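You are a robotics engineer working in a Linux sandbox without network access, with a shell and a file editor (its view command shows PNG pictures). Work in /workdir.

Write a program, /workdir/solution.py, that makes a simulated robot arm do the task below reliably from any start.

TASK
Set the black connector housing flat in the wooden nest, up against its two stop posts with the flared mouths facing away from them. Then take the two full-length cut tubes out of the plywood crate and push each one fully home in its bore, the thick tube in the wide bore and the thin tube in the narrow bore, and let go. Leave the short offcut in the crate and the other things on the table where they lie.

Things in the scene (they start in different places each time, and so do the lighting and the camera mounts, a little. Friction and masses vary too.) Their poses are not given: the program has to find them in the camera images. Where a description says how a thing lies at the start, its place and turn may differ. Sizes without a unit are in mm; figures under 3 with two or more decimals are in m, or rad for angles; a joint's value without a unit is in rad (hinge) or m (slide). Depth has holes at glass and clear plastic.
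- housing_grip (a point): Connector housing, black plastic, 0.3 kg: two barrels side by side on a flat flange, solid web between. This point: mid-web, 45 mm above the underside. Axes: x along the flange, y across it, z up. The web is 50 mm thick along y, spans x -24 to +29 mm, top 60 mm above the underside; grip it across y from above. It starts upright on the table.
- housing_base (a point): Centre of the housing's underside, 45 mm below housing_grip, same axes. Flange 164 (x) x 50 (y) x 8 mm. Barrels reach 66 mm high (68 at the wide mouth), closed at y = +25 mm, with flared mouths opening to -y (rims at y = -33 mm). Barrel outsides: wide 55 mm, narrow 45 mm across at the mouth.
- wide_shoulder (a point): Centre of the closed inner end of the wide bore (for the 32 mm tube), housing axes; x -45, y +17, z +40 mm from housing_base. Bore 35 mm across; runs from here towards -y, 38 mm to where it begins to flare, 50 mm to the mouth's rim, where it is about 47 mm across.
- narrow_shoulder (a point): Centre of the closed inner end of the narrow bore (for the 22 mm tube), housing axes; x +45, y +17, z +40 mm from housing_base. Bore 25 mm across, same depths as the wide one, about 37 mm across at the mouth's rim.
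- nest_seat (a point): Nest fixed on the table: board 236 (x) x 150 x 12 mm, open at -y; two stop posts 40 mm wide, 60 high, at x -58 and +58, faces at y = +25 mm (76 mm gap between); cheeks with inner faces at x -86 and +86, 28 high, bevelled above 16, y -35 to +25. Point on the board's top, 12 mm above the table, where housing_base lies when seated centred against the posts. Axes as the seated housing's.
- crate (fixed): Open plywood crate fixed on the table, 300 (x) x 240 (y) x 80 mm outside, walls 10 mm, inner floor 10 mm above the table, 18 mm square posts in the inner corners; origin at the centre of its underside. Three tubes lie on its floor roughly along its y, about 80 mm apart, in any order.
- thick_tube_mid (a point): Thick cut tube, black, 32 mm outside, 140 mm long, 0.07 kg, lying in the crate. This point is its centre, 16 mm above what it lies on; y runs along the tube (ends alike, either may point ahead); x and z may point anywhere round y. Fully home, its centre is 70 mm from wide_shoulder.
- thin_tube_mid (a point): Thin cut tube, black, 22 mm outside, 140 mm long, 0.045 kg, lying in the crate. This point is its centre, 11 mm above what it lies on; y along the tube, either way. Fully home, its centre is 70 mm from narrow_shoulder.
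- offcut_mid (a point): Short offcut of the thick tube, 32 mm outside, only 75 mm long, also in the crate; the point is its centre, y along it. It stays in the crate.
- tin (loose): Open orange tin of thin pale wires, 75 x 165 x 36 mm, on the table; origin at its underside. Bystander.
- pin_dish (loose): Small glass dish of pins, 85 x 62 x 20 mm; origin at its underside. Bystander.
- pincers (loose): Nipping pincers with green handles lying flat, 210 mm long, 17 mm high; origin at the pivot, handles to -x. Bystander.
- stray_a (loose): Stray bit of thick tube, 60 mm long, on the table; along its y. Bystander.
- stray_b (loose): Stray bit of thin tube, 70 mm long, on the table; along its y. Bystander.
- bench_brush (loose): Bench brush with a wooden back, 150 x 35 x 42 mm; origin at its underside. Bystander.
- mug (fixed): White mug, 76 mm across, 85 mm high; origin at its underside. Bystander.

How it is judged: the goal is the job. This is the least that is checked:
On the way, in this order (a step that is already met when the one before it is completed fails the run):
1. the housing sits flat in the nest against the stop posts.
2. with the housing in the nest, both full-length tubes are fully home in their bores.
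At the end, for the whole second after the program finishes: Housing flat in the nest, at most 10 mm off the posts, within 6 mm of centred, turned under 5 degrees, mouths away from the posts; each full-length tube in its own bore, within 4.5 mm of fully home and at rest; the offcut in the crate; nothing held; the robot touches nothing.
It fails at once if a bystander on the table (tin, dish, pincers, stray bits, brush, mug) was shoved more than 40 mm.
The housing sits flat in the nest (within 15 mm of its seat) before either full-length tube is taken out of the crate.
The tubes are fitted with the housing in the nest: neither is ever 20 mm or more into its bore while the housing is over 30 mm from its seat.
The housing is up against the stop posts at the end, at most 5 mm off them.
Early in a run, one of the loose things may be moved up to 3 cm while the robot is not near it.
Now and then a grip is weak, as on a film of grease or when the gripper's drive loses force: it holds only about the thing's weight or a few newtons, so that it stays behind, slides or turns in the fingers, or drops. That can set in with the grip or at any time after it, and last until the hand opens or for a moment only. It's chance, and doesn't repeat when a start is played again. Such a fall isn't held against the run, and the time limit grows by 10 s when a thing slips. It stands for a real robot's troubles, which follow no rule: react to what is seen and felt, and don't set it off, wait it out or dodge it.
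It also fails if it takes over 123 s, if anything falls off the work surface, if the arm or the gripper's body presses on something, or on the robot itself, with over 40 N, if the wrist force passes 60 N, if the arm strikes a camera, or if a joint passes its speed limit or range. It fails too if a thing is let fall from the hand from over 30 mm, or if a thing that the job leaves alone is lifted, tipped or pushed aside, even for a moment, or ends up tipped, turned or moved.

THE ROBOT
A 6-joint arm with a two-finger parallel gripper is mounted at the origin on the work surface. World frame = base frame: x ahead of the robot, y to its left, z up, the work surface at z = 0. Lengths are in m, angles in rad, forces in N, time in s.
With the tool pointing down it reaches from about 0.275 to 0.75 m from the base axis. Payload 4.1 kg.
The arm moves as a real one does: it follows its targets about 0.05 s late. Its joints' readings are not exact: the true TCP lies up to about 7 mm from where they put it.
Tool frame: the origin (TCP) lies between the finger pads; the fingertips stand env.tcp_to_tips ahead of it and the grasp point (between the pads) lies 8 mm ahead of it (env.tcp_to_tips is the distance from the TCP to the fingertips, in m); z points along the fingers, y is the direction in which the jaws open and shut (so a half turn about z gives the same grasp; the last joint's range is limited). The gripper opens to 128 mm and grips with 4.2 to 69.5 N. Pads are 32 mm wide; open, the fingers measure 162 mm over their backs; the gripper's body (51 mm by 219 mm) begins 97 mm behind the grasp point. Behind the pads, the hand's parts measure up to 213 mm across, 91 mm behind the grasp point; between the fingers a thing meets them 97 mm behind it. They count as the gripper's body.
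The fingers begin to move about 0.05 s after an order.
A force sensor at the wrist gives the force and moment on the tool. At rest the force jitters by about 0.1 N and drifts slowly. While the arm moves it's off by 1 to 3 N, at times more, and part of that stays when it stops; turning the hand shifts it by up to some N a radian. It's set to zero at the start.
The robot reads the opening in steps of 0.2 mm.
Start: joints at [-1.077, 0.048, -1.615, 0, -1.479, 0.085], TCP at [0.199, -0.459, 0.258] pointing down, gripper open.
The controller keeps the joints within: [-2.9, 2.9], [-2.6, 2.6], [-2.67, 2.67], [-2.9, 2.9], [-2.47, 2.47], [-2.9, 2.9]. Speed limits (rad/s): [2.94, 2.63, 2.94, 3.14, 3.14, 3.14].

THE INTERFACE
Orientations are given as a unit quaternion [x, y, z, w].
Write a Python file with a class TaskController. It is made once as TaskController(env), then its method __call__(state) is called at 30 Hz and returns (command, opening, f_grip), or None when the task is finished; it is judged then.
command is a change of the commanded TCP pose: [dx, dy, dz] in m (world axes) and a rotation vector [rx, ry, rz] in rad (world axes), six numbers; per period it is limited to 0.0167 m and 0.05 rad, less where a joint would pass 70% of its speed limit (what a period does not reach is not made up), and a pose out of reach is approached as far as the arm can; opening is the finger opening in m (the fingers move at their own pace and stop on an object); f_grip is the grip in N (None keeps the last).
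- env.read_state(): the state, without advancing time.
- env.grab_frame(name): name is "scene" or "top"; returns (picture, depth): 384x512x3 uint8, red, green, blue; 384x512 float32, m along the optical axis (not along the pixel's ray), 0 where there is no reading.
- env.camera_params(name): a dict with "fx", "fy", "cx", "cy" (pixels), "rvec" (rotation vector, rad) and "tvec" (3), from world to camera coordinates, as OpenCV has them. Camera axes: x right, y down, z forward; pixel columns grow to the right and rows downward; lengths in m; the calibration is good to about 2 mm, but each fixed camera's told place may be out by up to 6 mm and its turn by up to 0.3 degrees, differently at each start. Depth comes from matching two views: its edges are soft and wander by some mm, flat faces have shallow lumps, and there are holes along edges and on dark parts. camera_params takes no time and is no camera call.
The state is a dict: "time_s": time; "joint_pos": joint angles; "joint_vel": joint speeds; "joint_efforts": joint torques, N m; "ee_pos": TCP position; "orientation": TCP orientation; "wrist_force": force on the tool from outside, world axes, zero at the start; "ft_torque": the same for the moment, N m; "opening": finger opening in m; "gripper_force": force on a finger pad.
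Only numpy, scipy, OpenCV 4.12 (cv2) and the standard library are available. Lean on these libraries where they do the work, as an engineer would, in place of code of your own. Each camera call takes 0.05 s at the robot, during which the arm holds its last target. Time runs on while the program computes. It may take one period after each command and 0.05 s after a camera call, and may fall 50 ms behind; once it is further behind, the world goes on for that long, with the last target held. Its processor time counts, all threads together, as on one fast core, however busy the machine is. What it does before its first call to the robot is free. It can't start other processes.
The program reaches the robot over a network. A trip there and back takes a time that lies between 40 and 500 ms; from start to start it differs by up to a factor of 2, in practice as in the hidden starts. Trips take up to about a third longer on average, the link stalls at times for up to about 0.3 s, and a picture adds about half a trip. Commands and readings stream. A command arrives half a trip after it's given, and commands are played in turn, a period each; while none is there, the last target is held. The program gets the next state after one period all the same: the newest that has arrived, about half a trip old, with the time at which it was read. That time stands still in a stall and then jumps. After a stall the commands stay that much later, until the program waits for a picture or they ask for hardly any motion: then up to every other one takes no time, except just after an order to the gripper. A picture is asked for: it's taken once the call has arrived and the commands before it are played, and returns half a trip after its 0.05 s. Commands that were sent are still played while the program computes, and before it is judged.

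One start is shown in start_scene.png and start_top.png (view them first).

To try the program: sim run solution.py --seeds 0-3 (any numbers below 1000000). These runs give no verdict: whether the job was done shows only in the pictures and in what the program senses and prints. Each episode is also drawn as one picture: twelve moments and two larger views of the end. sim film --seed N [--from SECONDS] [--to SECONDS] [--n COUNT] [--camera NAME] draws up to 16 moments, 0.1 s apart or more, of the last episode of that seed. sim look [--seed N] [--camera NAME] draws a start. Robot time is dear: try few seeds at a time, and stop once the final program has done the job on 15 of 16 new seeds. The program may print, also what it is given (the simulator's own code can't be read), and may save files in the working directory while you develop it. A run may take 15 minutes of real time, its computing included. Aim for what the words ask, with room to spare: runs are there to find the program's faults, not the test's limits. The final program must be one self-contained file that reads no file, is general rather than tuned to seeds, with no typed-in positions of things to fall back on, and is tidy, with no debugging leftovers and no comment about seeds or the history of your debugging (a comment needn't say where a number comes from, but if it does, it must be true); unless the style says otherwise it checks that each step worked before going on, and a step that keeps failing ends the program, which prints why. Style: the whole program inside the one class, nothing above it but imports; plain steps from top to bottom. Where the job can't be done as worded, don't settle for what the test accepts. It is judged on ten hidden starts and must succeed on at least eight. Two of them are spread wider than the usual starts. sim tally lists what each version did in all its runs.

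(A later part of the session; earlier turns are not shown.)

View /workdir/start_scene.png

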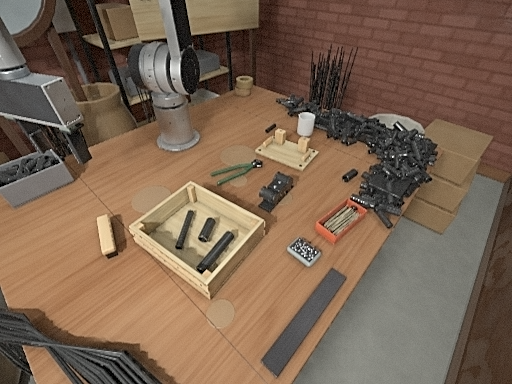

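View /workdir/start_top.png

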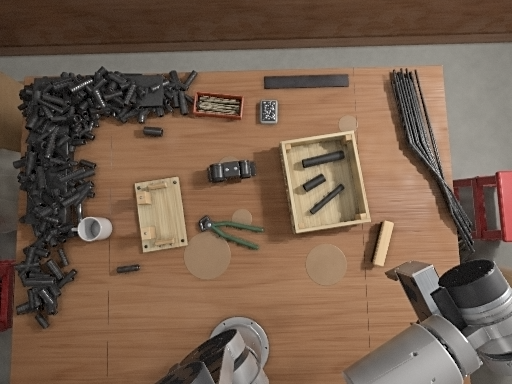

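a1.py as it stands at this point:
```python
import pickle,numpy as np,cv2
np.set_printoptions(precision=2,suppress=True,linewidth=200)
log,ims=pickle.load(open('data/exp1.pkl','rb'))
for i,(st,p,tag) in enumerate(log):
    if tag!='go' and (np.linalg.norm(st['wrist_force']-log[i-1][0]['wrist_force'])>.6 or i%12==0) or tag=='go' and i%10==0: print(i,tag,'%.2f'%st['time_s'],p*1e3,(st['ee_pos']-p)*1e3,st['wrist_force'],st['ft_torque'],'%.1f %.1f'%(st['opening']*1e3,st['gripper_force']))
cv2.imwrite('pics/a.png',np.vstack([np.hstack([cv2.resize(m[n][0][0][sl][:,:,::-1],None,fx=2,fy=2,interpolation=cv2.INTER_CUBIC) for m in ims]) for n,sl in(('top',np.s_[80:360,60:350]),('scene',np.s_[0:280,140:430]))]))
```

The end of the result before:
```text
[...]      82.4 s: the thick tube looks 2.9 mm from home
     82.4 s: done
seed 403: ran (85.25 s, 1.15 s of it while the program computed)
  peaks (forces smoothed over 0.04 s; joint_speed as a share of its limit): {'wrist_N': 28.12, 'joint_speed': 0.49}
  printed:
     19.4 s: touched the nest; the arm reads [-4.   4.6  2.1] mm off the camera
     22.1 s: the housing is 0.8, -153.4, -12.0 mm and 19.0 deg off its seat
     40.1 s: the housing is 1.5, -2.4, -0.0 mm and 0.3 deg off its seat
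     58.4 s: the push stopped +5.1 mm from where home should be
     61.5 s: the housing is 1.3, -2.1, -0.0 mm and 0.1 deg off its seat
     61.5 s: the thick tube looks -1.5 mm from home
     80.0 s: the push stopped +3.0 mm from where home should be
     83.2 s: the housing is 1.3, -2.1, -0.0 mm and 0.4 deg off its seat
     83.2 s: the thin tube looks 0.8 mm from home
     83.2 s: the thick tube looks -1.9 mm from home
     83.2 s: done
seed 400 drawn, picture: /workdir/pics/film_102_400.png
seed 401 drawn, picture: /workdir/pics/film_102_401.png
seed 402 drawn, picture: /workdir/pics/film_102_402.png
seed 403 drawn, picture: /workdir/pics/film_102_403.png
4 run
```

```bash
cd /workdir && sed -n 1,130p solution.py; sim run solution.py --seeds 404-407
```

View /workdir/pics/film_102_401.png

```text
import cv2
import numpy as np
from scipy import ndimage
from scipy.optimize import minimize
from scipy.spatial.transform import Rotation


class TaskController:
    """Seats the housing in the nest, then pushes the thick and the thin tube home in it.

    Everything is measured in the frame of the top camera, levelled on the table. Touching the nest
    ties the arm's readings to that frame. A pose is (x, y, z, yaw) or (x, y, z, yaw, pitch).
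    The steps are generators that yield one command per period.
    """

    RATE = 30
    ATTEMPTS = 4

    # The hand.
    FINGER_HALF_WIDTH = 0.016
    FINGER_THICKNESS = 0.017
    SENSOR_TO_TCP = 0.216                       # from the point that the wrist's moments are taken about
    HOUSING_GRIP = 18.0
    TUBE_GRIP = 25.0
    WRIST_RANGE = 2.82
    SHOULDER_OFFSET = 0.050                     # how far the arm's plane passes beside the base axis
    LOOKOUT = np.array([0.285, 0.03, 0.28])     # here the arm is out of the top camera's way
    TRAVEL_HEIGHT = 0.135

    # The parts.
    BOARD_TOP = 0.012
    CRATE_FLOOR = 0.010
    NEST_SCREWS = np.array([[x, y, 0.001] for x in (-0.100, 0.100) for y in (-0.062, 0.062)])
    WEB_SCREWS = np.array([[-0.0118, 0, 0.061], [0.0168, 0, 0.061]])
    WEB_THICKNESS = 0.050
    WEB_HOLD = np.array([0.0025, 0, 0.053])     # the TCP in the housing's axes, midway between the mouths
    BORE_HEIGHT, SHOULDER_Y, FLARE_Y, RIM_Y = 0.040, 0.017, -0.021, -0.033
    TUBE_LENGTH = 0.140
    TUBES = (("thick tube", 0.032, -0.045), ("thin tube", 0.022, 0.045))    # name, diameter, x of its bore

    # Maps of the table.
    CELL = 0.004
    MAP_ORIGIN = np.array([0.10, -0.62])
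    MAP_SHAPE = (190, 310)

    def __init__(self, env):
        self.env = env
        self.tips = env.tcp_to_tips
        self.cameras = {}
        self.arm_error = np.zeros(3)            # the arm's readings less the true place of the TCP
        self.wrench = np.zeros(6)               # force and moment at the wrist, smoothed
        self.wrench_zero = np.zeros(6)
        self.opening, self.grip = 0.0, self.HOUSING_GRIP
        self.allowed_gap = {}                   # by diameter: the most the camera may show for a tube to count as home
        self.crate_place = {}                   # by diameter: where and with what opening the tube was first gripped
        self.state = self.target = self.home = self.nest = self.housing = None
        self.steps = self.job()

    def __call__(self, state):
        self.state = state
        self.wrench = 0.6 * self.wrench + 0.4 * np.r_[state["wrist_force"], state["ft_torque"]]
        try:
            return next(self.steps, None)
        except RuntimeError as reason:
            self.say(f"giving up: {reason}")
            return None

    def say(self, text):
        print(f"{self.state['time_s']:5.1f} s: {text}")

    # ------------------------------------------------------------------ the job

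    def job(self):
        self.home = np.array([*self.tcp(), self.hand_yaw(), 0.0])
        self.target = self.home.copy()
        self.nest = self.find_nest(self.look("top"))
        yield from self.touch_nest()
        view = yield from self.survey()
        view = yield from self.seat_housing(view)
        thick, thin = self.TUBES
        for tube in (thick, thin, thick):       # the thick one again, in case fitting the thin one disturbed it
            view = yield from self.fit_tube(view, *tube)
        self.say("done")

    def touch_nest(self):
        """Feel the board and two faces of the nearer post with the shut fingers, to learn the arm's error."""
        yaw = self.reachable_yaw(self.nest[3], self.nest)
        across, inward, up = self.turn(self.nest[3]).T
        side = np.copysign(1, -across @ self.nest[:3])

        def at(x, y, tips_z):
            return [*self.place(self.nest, [side * x, y, tips_z + self.tips]), yaw, 0]

        def probe(direction, expected, reach, lead):
            yield from self.tare()
            if (yield from self.feel(direction, reach, lead, 3.0)) is None:
                raise RuntimeError("the nest is not where the camera saw it")
            error = direction * ((self.tcp() - expected[:3]) @ direction)
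            self.arm_error += error
            self.target[:3] -= error

        yield from self.move(at(0, -0.010, 0.120), at(0, -0.010, 0.011))
        yield from probe(-up, at(0, 0, 0), 0.022, 0.0016)
        yield from self.move(at(0.004, 0.035, 0.035))
        yield from probe(side * across, at(0.038 - self.FINGER_HALF_WIDTH, 0, 0), 0.038, 0.0045)
        yield from self.move(at(0.008, 0.030, 0.035), at(0.008, -0.012, 0.035), at(0.055, -0.009, 0.035))
        yield from probe(inward, at(0, 0.025 - self.FINGER_THICKNESS, 0), 0.040, 0.0045)
        yield from self.move(at(0.055, -0.004, 0.040), settle=False)
        self.say(f"touched the nest; the arm reads {np.round(self.arm_error * 1000, 1)} mm off the camera")

    def survey(self, lookout=None):
        """Lift the empty hand, take it out of the way and look at the table."""
        if lookout is None:
            lookout = [*self.LOOKOUT, self.reachable_yaw(0.0, self.LOOKOUT), 0]
        above = [*self.target[:2], max(self.target[2], self.TRAVEL_HEIGHT), *self.target[3:]]
        yield from self.move(above, lookout)
        return self.look("top")

    def seat_housing(self, view):
        """Put the housing on its seat unless the view shows it there; returns the view that does."""
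        for attempt in range(self.ATTEMPTS + 1):
            self.housing = self.find_housing(view)
            x, y, z = self.local(self.nest, self.housing[:3])
            turned = np.degrees(self.wrap(self.housing[3] - self.nest[3]))
            self.say(f"the housing is {x * 1000:.1f}, {y * 1000:.1f}, {z * 1000:.1f} mm and {turned:.1f} deg off its seat")
            between_cheeks = abs(x) < 0.007 and abs(y) < 0.025 and abs(z) < 0.004 and abs(turned) < 10
            if between_cheeks and abs(y) < 0.005 and abs(turned) < 3.5:     # the cheeks keep it within 4 mm of centred
                return view
            if attempt == self.ATTEMPTS:
                raise RuntimeError("the housing would not go into the nest")
seed 404: ran (78.53 s, 1.06 s of it while the program computed)
  peaks (forces smoothed over 0.04 s; joint_speed as a share of its limit): {'wrist_N': 20.69, 'joint_speed': 0.56}
  printed:
     17.3 s: touched the nest; the arm reads [-1.7  3.8  3.1] mm off the camera
     20.3 s: the housing is 51.9, -223.6, -12.0 mm and -4.4 deg off its seat
     38.1 s: the housing is 1.2, -2.6, -0.0 mm and -0.2 deg off its seat
     55.0 s: the push stopped +2.9 mm from where home should be
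     58.0 s: the housing is 1.1, -2.5, -0.0 mm and 0.7 deg off its seat
     58.0 s: the thick tube looks 3.0 mm from home
     73.5 s: the push stopped +1.6 mm from where home should be
     76.7 s: the housing is 1.1, -2.6, -0.0 mm and -0.2 deg off its seat
     76.7 s: the thin tube looks 2.1 mm from home
     76.7 s: the thick tube looks 2.9 mm from home
     76.7 s: done
seed 405: ran (87.33 s, 1.11 s of it while the program computed)
  peaks (forces smoothed over 0.04 s; joint_speed as a share of its limit): {'wrist_N': 25.31, 'joint_speed': 0.48}
  printed:
     17.4 s: touched the nest; the arm reads [5.8 6.3 3. ] mm off the camera
     20.4 s: the housing is 22.9, -344.1, -12.0 mm and -143.4 deg off its seat
     42.8 s: the housing is -3.2, -1.1, -0.0 mm and 0.4 deg off its seat
     60.4 s: the push stopped +4.4 mm from where home should be
     63.7 s: the housing is -3.9, -1.4, -0.0 mm and 0.4 deg off its seat
     63.7 s: the thick tube looks 2.9 mm from home
     78.0 s: the tube caught 31 mm from home
     82.0 s: the push stopped +4.4 mm from where home should be
     85.4 s: the housing is -4.6, -1.3, -0.0 mm and -0.3 deg off its seat
     85.4 s: the thin tube looks -4.0 mm from home
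     85.4 s: the thick tube looks 3.1 mm from home
     85.4 s: done
seed 406: ran (80.75 s, 1.0 s of it while the program computed)
  peaks (forces smoothed over 0.04 s; joint_speed as a share of its limit): {'wrist_N': 24.1, 'joint_speed': 0.55}
  printed:
     18.0 s: touched the nest; the arm reads [5.6 6.6 2.8] mm off the camera
     20.9 s: the housing is 13.6, -164.3, -12.0 mm and -19.1 deg off its seat
     38.6 s: the housing is 0.3, -0.7, -0.0 mm and 0.4 deg off its seat
     55.7 s: the push stopped +4.0 mm from where home should be
     58.8 s: the housing is 0.3, -1.5, -0.0 mm and 1.1 deg off its seat
     58.8 s: the thick tube looks 1.3 mm from home
     75.6 s: the push stopped +4.3 mm from where home should be
     78.8 s: the housing is 0.3, -1.5, -0.0 mm and 0.3 deg off its seat
     78.8 s: the thin tube looks 2.2 mm from home
     78.8 s: the thick tube looks 1.6 mm from home
     78.8 s: done
seed 407: ran (81.21 s, 1.03 s of it while the program computed)
  peaks (forces smoothed over 0.04 s; joint_speed as a share of its limit): {'wrist_N': 25.44, 'joint_speed': 0.45}
  printed:
     17.1 s: touched the nest; the arm reads [4.6 3.1 2.9] mm off the camera
     20.3 s: the housing is -145.0, -152.4, -12.0 mm and -56.4 deg off its seat
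     38.2 s: the housing is 0.3, -1.7, -0.0 mm and 0.2 deg off its seat
     56.3 s: the push stopped +3.6 mm from where home should be
     59.4 s: the housing is 0.3, -1.5, -0.0 mm and 0.5 deg off its seat
     59.4 s: the thick tube looks 1.4 mm from home
     76.1 s: the push stopped +3.8 mm from where home should be
     79.3 s: the housing is 0.3, -1.5, -0.0 mm and 0.1 deg off its seat
     79.3 s: the thin tube looks 1.3 mm from home
     79.3 s: the thick tube looks 1.3 mm from home
     79.3 s: done
seed 404 drawn, picture: /workdir/pics/film_106_404.png
seed 405 drawn, picture: /workdir/pics/film_106_405.png
seed 406 drawn, picture: /workdir/pics/film_106_406.png
seed 407 drawn, picture: /workdir/pics/film_106_407.png
4 run
```

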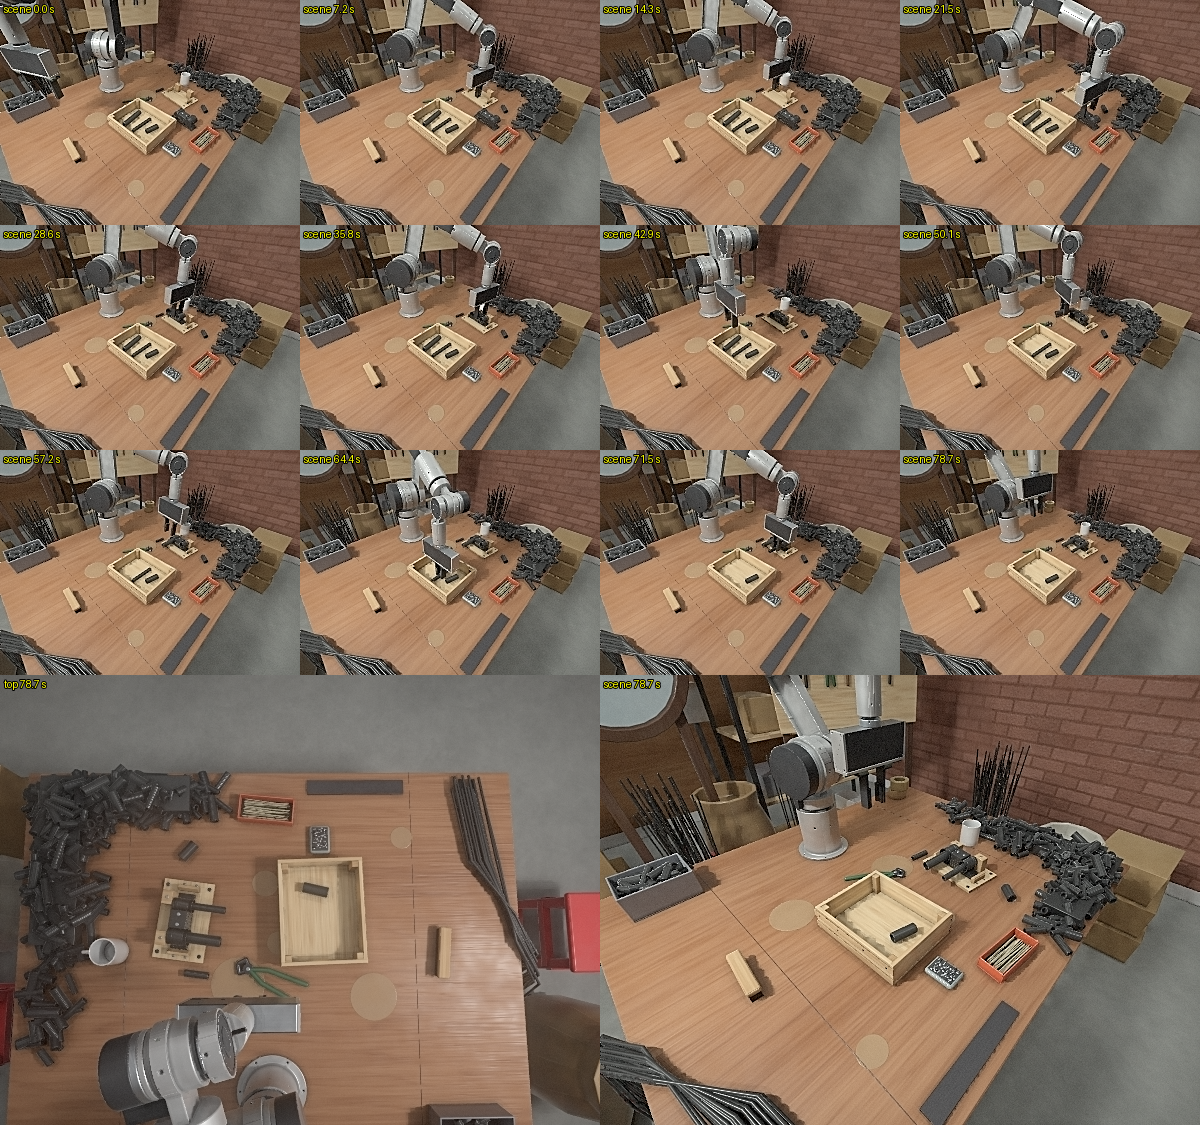

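```bash
cd /workdir && sim run solution.py --seeds 408-411
```

```text
seed 408: ran (85.63 s, 1.03 s of it while the program computed)
  peaks (forces smoothed over 0.04 s; joint_speed as a share of its limit): {'wrist_N': 28.51, 'joint_speed': 0.56}
  printed:
     18.0 s: touched the nest; the arm reads [3.5 6.8 2.2] mm off the camera
     20.6 s: the housing is 230.3, -63.3, -12.0 mm and 119.1 deg off its seat
     41.7 s: the housing is -0.2, -1.4, -0.0 mm and -0.1 deg off its seat
     59.2 s: the push stopped +1.5 mm from where home should be
     62.4 s: the housing is -0.2, -1.3, -0.0 mm and 1.2 deg off its seat
     62.4 s: the thick tube looks 3.9 mm from home
     80.4 s: the push stopped +2.3 mm from where home should be
     83.6 s: the housing is -0.2, -1.2, -0.0 mm and 1.0 deg off its seat
     83.6 s: the thin tube looks 2.6 mm from home
     83.6 s: the thick tube looks 4.0 mm from home
     83.6 s: done
seed 409: ran (79.49 s, 1.05 s of it while the program computed)
  peaks (forces smoothed over 0.04 s; joint_speed as a share of its limit): {'wrist_N': 24.39, 'joint_speed': 0.5}
  printed:
     16.9 s: touched the nest; the arm reads [4.3 4.1 3. ] mm off the camera
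     19.8 s: the housing is -122.1, -215.7, -12.0 mm and -43.8 deg off its seat
     37.8 s: the housing is 0.7, -2.5, -0.0 mm and -0.2 deg off its seat
     54.8 s: the push stopped +3.8 mm from where home should be
     58.0 s: the housing is 0.7, -2.1, -0.0 mm and 0.6 deg off its seat
     58.0 s: the thick tube looks 1.8 mm from home
     74.4 s: the push stopped +4.6 mm from where home should be
     77.6 s: the housing is 0.6, -2.1, -0.0 mm and 0.2 deg off its seat
     77.6 s: the thin tube looks 3.0 mm from home
     77.6 s: the thick tube looks 1.4 mm from home
     77.6 s: done
seed 410: ran (92.4 s, 1.02 s of it while the program computed)
  peaks (forces smoothed over 0.04 s; joint_speed as a share of its limit): {'wrist_N': 25.26, 'joint_speed': 0.51}
  printed:
     17.3 s: touched the nest; the arm reads [2.1 0.5 2.5] mm off the camera
     20.1 s: the housing is -40.5, -215.3, -12.0 mm and 103.2 deg off its seat
     40.3 s: the housing is -1.6, -2.2, -0.0 mm and 0.4 deg off its seat
     58.1 s: the push stopped +5.2 mm from where home should be
     61.3 s: the housing is -1.6, -2.2, -0.0 mm and 0.7 deg off its seat
     61.3 s: the thick tube looks -3.7 mm from home
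     87.3 s: the push stopped +6.9 mm from where home should be
     90.4 s: the housing is -1.6, -2.2, -0.0 mm and 0.4 deg off its seat
     90.4 s: the thin tube looks -0.4 mm from home
     90.4 s: the thick tube looks -2.3 mm from home
     90.4 s: done
seed 411: ran (85.06 s, 1.13 s of it while the program computed)
  peaks (forces smoothed over 0.04 s; joint_speed as a share of its limit): {'wrist_N': 24.33, 'joint_speed': 0.55}
  printed:
     17.0 s: touched the nest; the arm reads [-0.9  0.1  2.5] mm off the camera
     19.8 s: the housing is 13.7, -243.8, -12.0 mm and 171.8 deg off its seat
     33.0 s: the housing met a cheek
     43.8 s: the housing is -1.7, -2.0, -0.0 mm and 0.2 deg off its seat
     56.9 s: the tube caught 36 mm from home
     60.5 s: the push stopped -0.3 mm from where home should be
     63.5 s: the housing is -2.2, -1.2, -0.0 mm and 0.5 deg off its seat
     63.5 s: the thick tube looks 1.6 mm from home
     79.9 s: the push stopped -0.1 mm from where home should be
     83.2 s: the housing is -2.2, -1.2, -0.0 mm and 0.0 deg off its seat
     83.2 s: the thin tube looks -2.6 mm from home
     83.2 s: the thick tube looks 4.1 mm from home
     83.2 s: done
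seed 408 drawn, picture: /workdir/pics/film_110_408.png
seed 409 drawn, picture: /workdir/pics/film_110_409.png
seed 410 drawn, picture: /workdir/pics/film_110_410.png
seed 411 drawn, picture: /workdir/pics/film_110_411.png
4 run
```

```bash
cd /workdir && sim run solution.py --seeds 412-415; sim tally | tail -7; ls -t pics | head -5
```

```text
seed 412: ran (90.17 s, 1.07 s of it while the program computed)
  peaks (forces smoothed over 0.04 s; joint_speed as a share of its limit): {'wrist_N': 26.19, 'joint_speed': 0.56}
  printed:
     18.9 s: touched the nest; the arm reads [4.8 3.7 2.9] mm off the camera
     21.9 s: the housing is -123.7, -212.8, -12.0 mm and 113.8 deg off its seat
     43.7 s: the housing is -2.7, -1.8, -0.0 mm and 0.0 deg off its seat
     62.4 s: the push stopped +4.0 mm from where home should be
     65.7 s: the housing is -2.6, -1.5, -0.0 mm and -0.1 deg off its seat
     65.7 s: the thick tube looks -1.3 mm from home
     84.6 s: the push stopped +5.2 mm from where home should be
     88.0 s: the housing is -2.6, -1.5, -0.0 mm and -0.5 deg off its seat
     88.0 s: the thin tube looks 0.6 mm from home
     88.0 s: the thick tube looks -1.1 mm from home
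     88.0 s: done
seed 413: ran (76.34 s, 1.08 s of it while the program computed)
  peaks (forces smoothed over 0.04 s; joint_speed as a share of its limit): {'wrist_N': 26.44, 'joint_speed': 0.56}
  printed:
     16.7 s: touched the nest; the arm reads [-1.8  5.9  2.5] mm off the camera
     19.4 s: the housing is -2.3, -228.3, -12.0 mm and 18.4 deg off its seat
     36.0 s: the housing is 1.6, -1.7, -0.0 mm and 0.8 deg off its seat
     51.8 s: the push stopped +3.2 mm from where home should be
     55.2 s: the housing is 1.6, -1.7, -0.0 mm and 0.8 deg off its seat
     55.2 s: the thick tube looks 2.4 mm from home
     71.4 s: the push stopped +5.0 mm from where home should be
     74.5 s: the housing is 1.6, -1.6, -0.0 mm and 0.7 deg off its seat
     74.5 s: the thin tube looks -1.8 mm from home
     74.5 s: the thick tube looks 2.5 mm from home
     74.5 s: done
seed 414: ran (76.9 s, 1.02 s of it while the program computed)
  peaks (forces smoothed over 0.04 s; joint_speed as a share of its limit): {'wrist_N': 26.69, 'joint_speed': 0.56}
  printed:
     15.6 s: touched the nest; the arm reads [0.5 0.4 2.3] mm off the camera
     18.1 s: the housing is 25.9, -191.5, -12.0 mm and 126.0 deg off its seat
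     37.6 s: the housing is -2.1, -1.8, -0.0 mm and 0.3 deg off its seat
     53.1 s: the push stopped +2.4 mm from where home should be
     56.4 s: the housing is -2.1, -1.6, -0.0 mm and 0.5 deg off its seat
     56.4 s: the thick tube looks -0.5 mm from home
     72.0 s: the push stopped +3.7 mm from where home should be
     75.1 s: the housing is -2.1, -1.6, -0.0 mm and -0.2 deg off its seat
     75.1 s: the thin tube looks 0.1 mm from home
     75.1 s: the thick tube looks -1.5 mm from home
     75.1 s: done
seed 415: ran (79.12 s, 1.05 s of it while the program computed)
  peaks (forces smoothed over 0.04 s; joint_speed as a share of its limit): {'wrist_N': 24.77, 'joint_speed': 0.49}
  printed:
     17.3 s: touched the nest; the arm reads [0.8 8.5 2.6] mm off the camera
     20.1 s: the housing is 15.7, -257.6, -12.0 mm and 53.1 deg off its seat
     37.9 s: the housing is 0.6, -1.7, -0.0 mm and 0.6 deg off its seat
     54.9 s: the push stopped +3.2 mm from where home should be
     58.1 s: the housing is 0.6, -1.7, -0.0 mm and 1.0 deg off its seat
     58.1 s: the thick tube looks 2.3 mm from home
     73.9 s: the push stopped +0.8 mm from where home should be
     77.3 s: the housing is 0.6, -1.6, -0.0 mm and 0.6 deg off its seat
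     77.3 s: the thin tube looks 2.5 mm from home
     77.3 s: the thick tube looks 2.2 mm from home
     77.3 s: done
seed 412 drawn, picture: /workdir/pics/film_114_412.png
seed 413 drawn, picture: /workdir/pics/film_114_413.png
seed 414 drawn, picture: /workdir/pics/film_114_414.png
seed 415 drawn, picture: /workdir/pics/film_114_415.png
4 run
version 16, cap.py: 40 runs, on seeds 206,209,300-337; peak wrist force 0 N, highest fall 0 mm, largest shift of a thing to be left alone 0 mm
version 17, dev.py: 1 runs, on seeds 209; peak wrist force 30 N, highest fall 1 mm, largest shift of a thing to be left alone 0 mm
version 18, dev.py: 1 runs, on seeds 209; peak wrist force 22 N, highest fall 2 mm, largest shift of a thing to be left alone 0 mm
version 19, solution.py: 3 runs, on seeds 206,209,334; peak wrist force 27 N, highest fall 1 mm, largest shift of a thing to be left alone 0 mm
version 20, dev.py: 1 runs, on seeds 206; peak wrist force 22 N, highest fall 0 mm, largest shift of a thing to be left alone 0 mm
version 21, solution.py: 3 runs, on seeds 206,311,319; peak wrist force 22 N, highest fall 1 mm, largest shift of a thing to be left alone 0 mm
version 22, solution.py as it stands: 16 runs, on seeds 400-415; peak wrist force 29 N, highest fall 1 mm, largest shift of a thing to be left alone 0 mm
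film_114_415.png
film_114_414.png
film_114_413.png
film_114_412.png
film_110_411.png
```

```bash
cd /workdir && python3 - <<'E'
import cv2,glob,numpy as np
T=[]
for s in range(400,416):
    im=cv2.imread(sorted(glob.glob('pics/film_1*_%d.png'%s))[-1])[675:,:600][110:350,90:490].copy()
    cv2.putText(im,str(s),(3,16),0,.6,(0,255,255),2);T.append(im)
cv2.imwrite('pics/a.png',np.vstack([np.hstack(T[i:i+4]) for i in range(0,16,4)]))
E
grep -n -i "seed\|debug\|open(\|pickle" solution.py; python3 -c "
import ast;t=ast.parse(open('/workdir/solution.py').read());print([type(n).__name__ for n in t.body])"
```

View /workdir/pics/a.png

```text
['Import', 'Import', 'ImportFrom', 'ImportFrom', 'ImportFrom', 'ClassDef']
```

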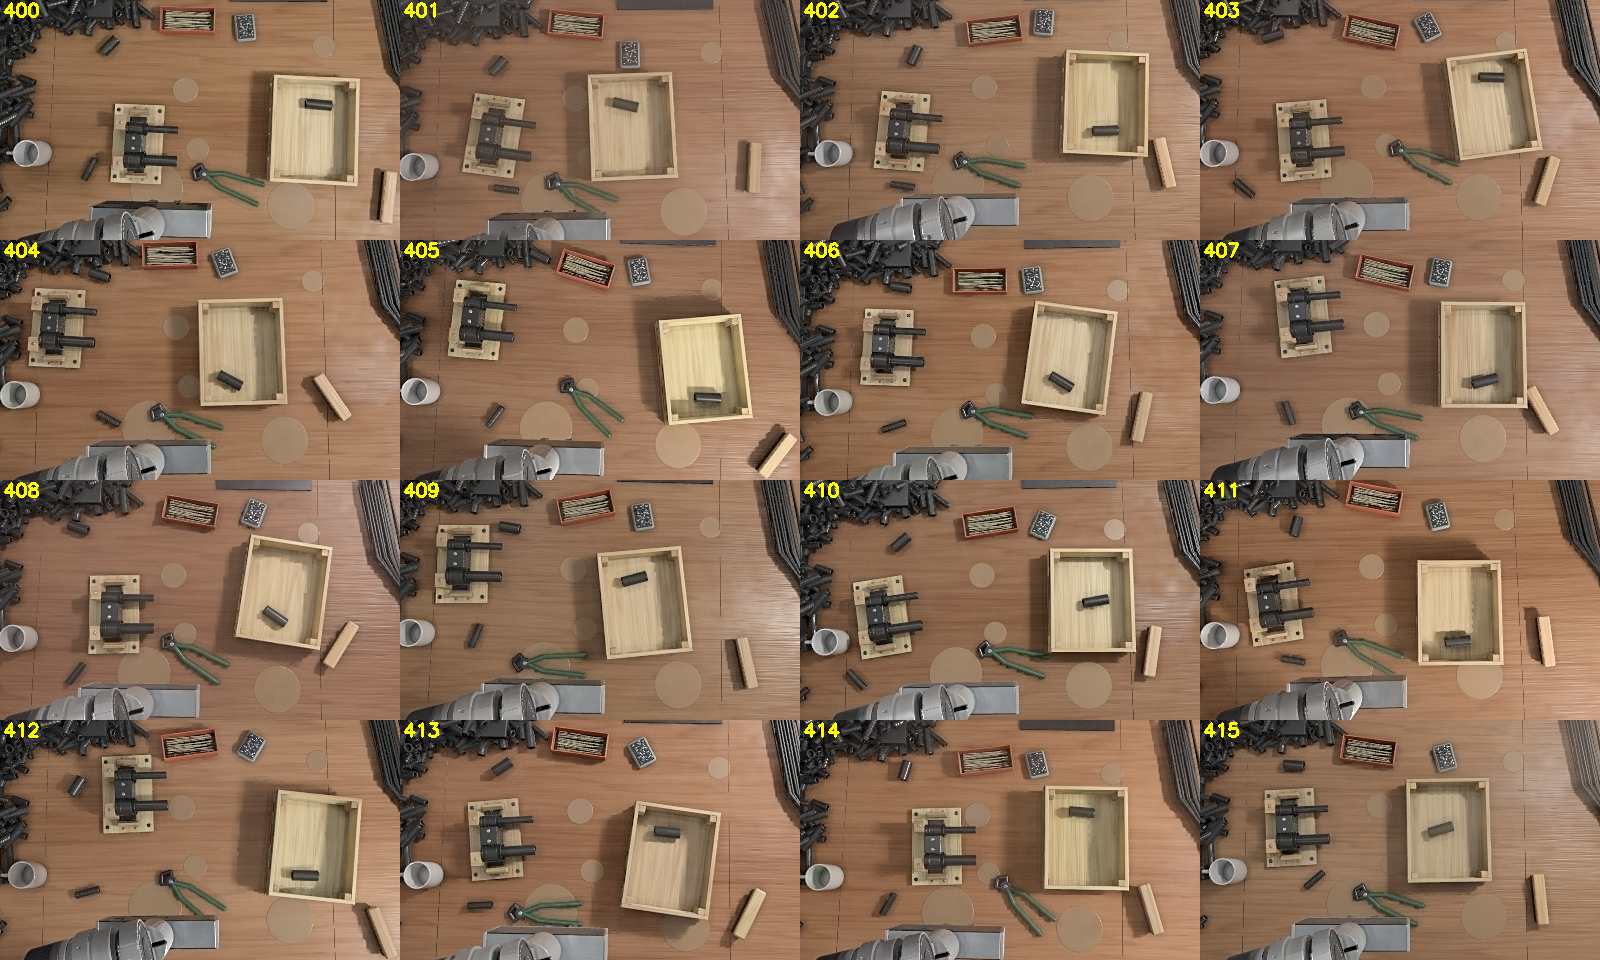

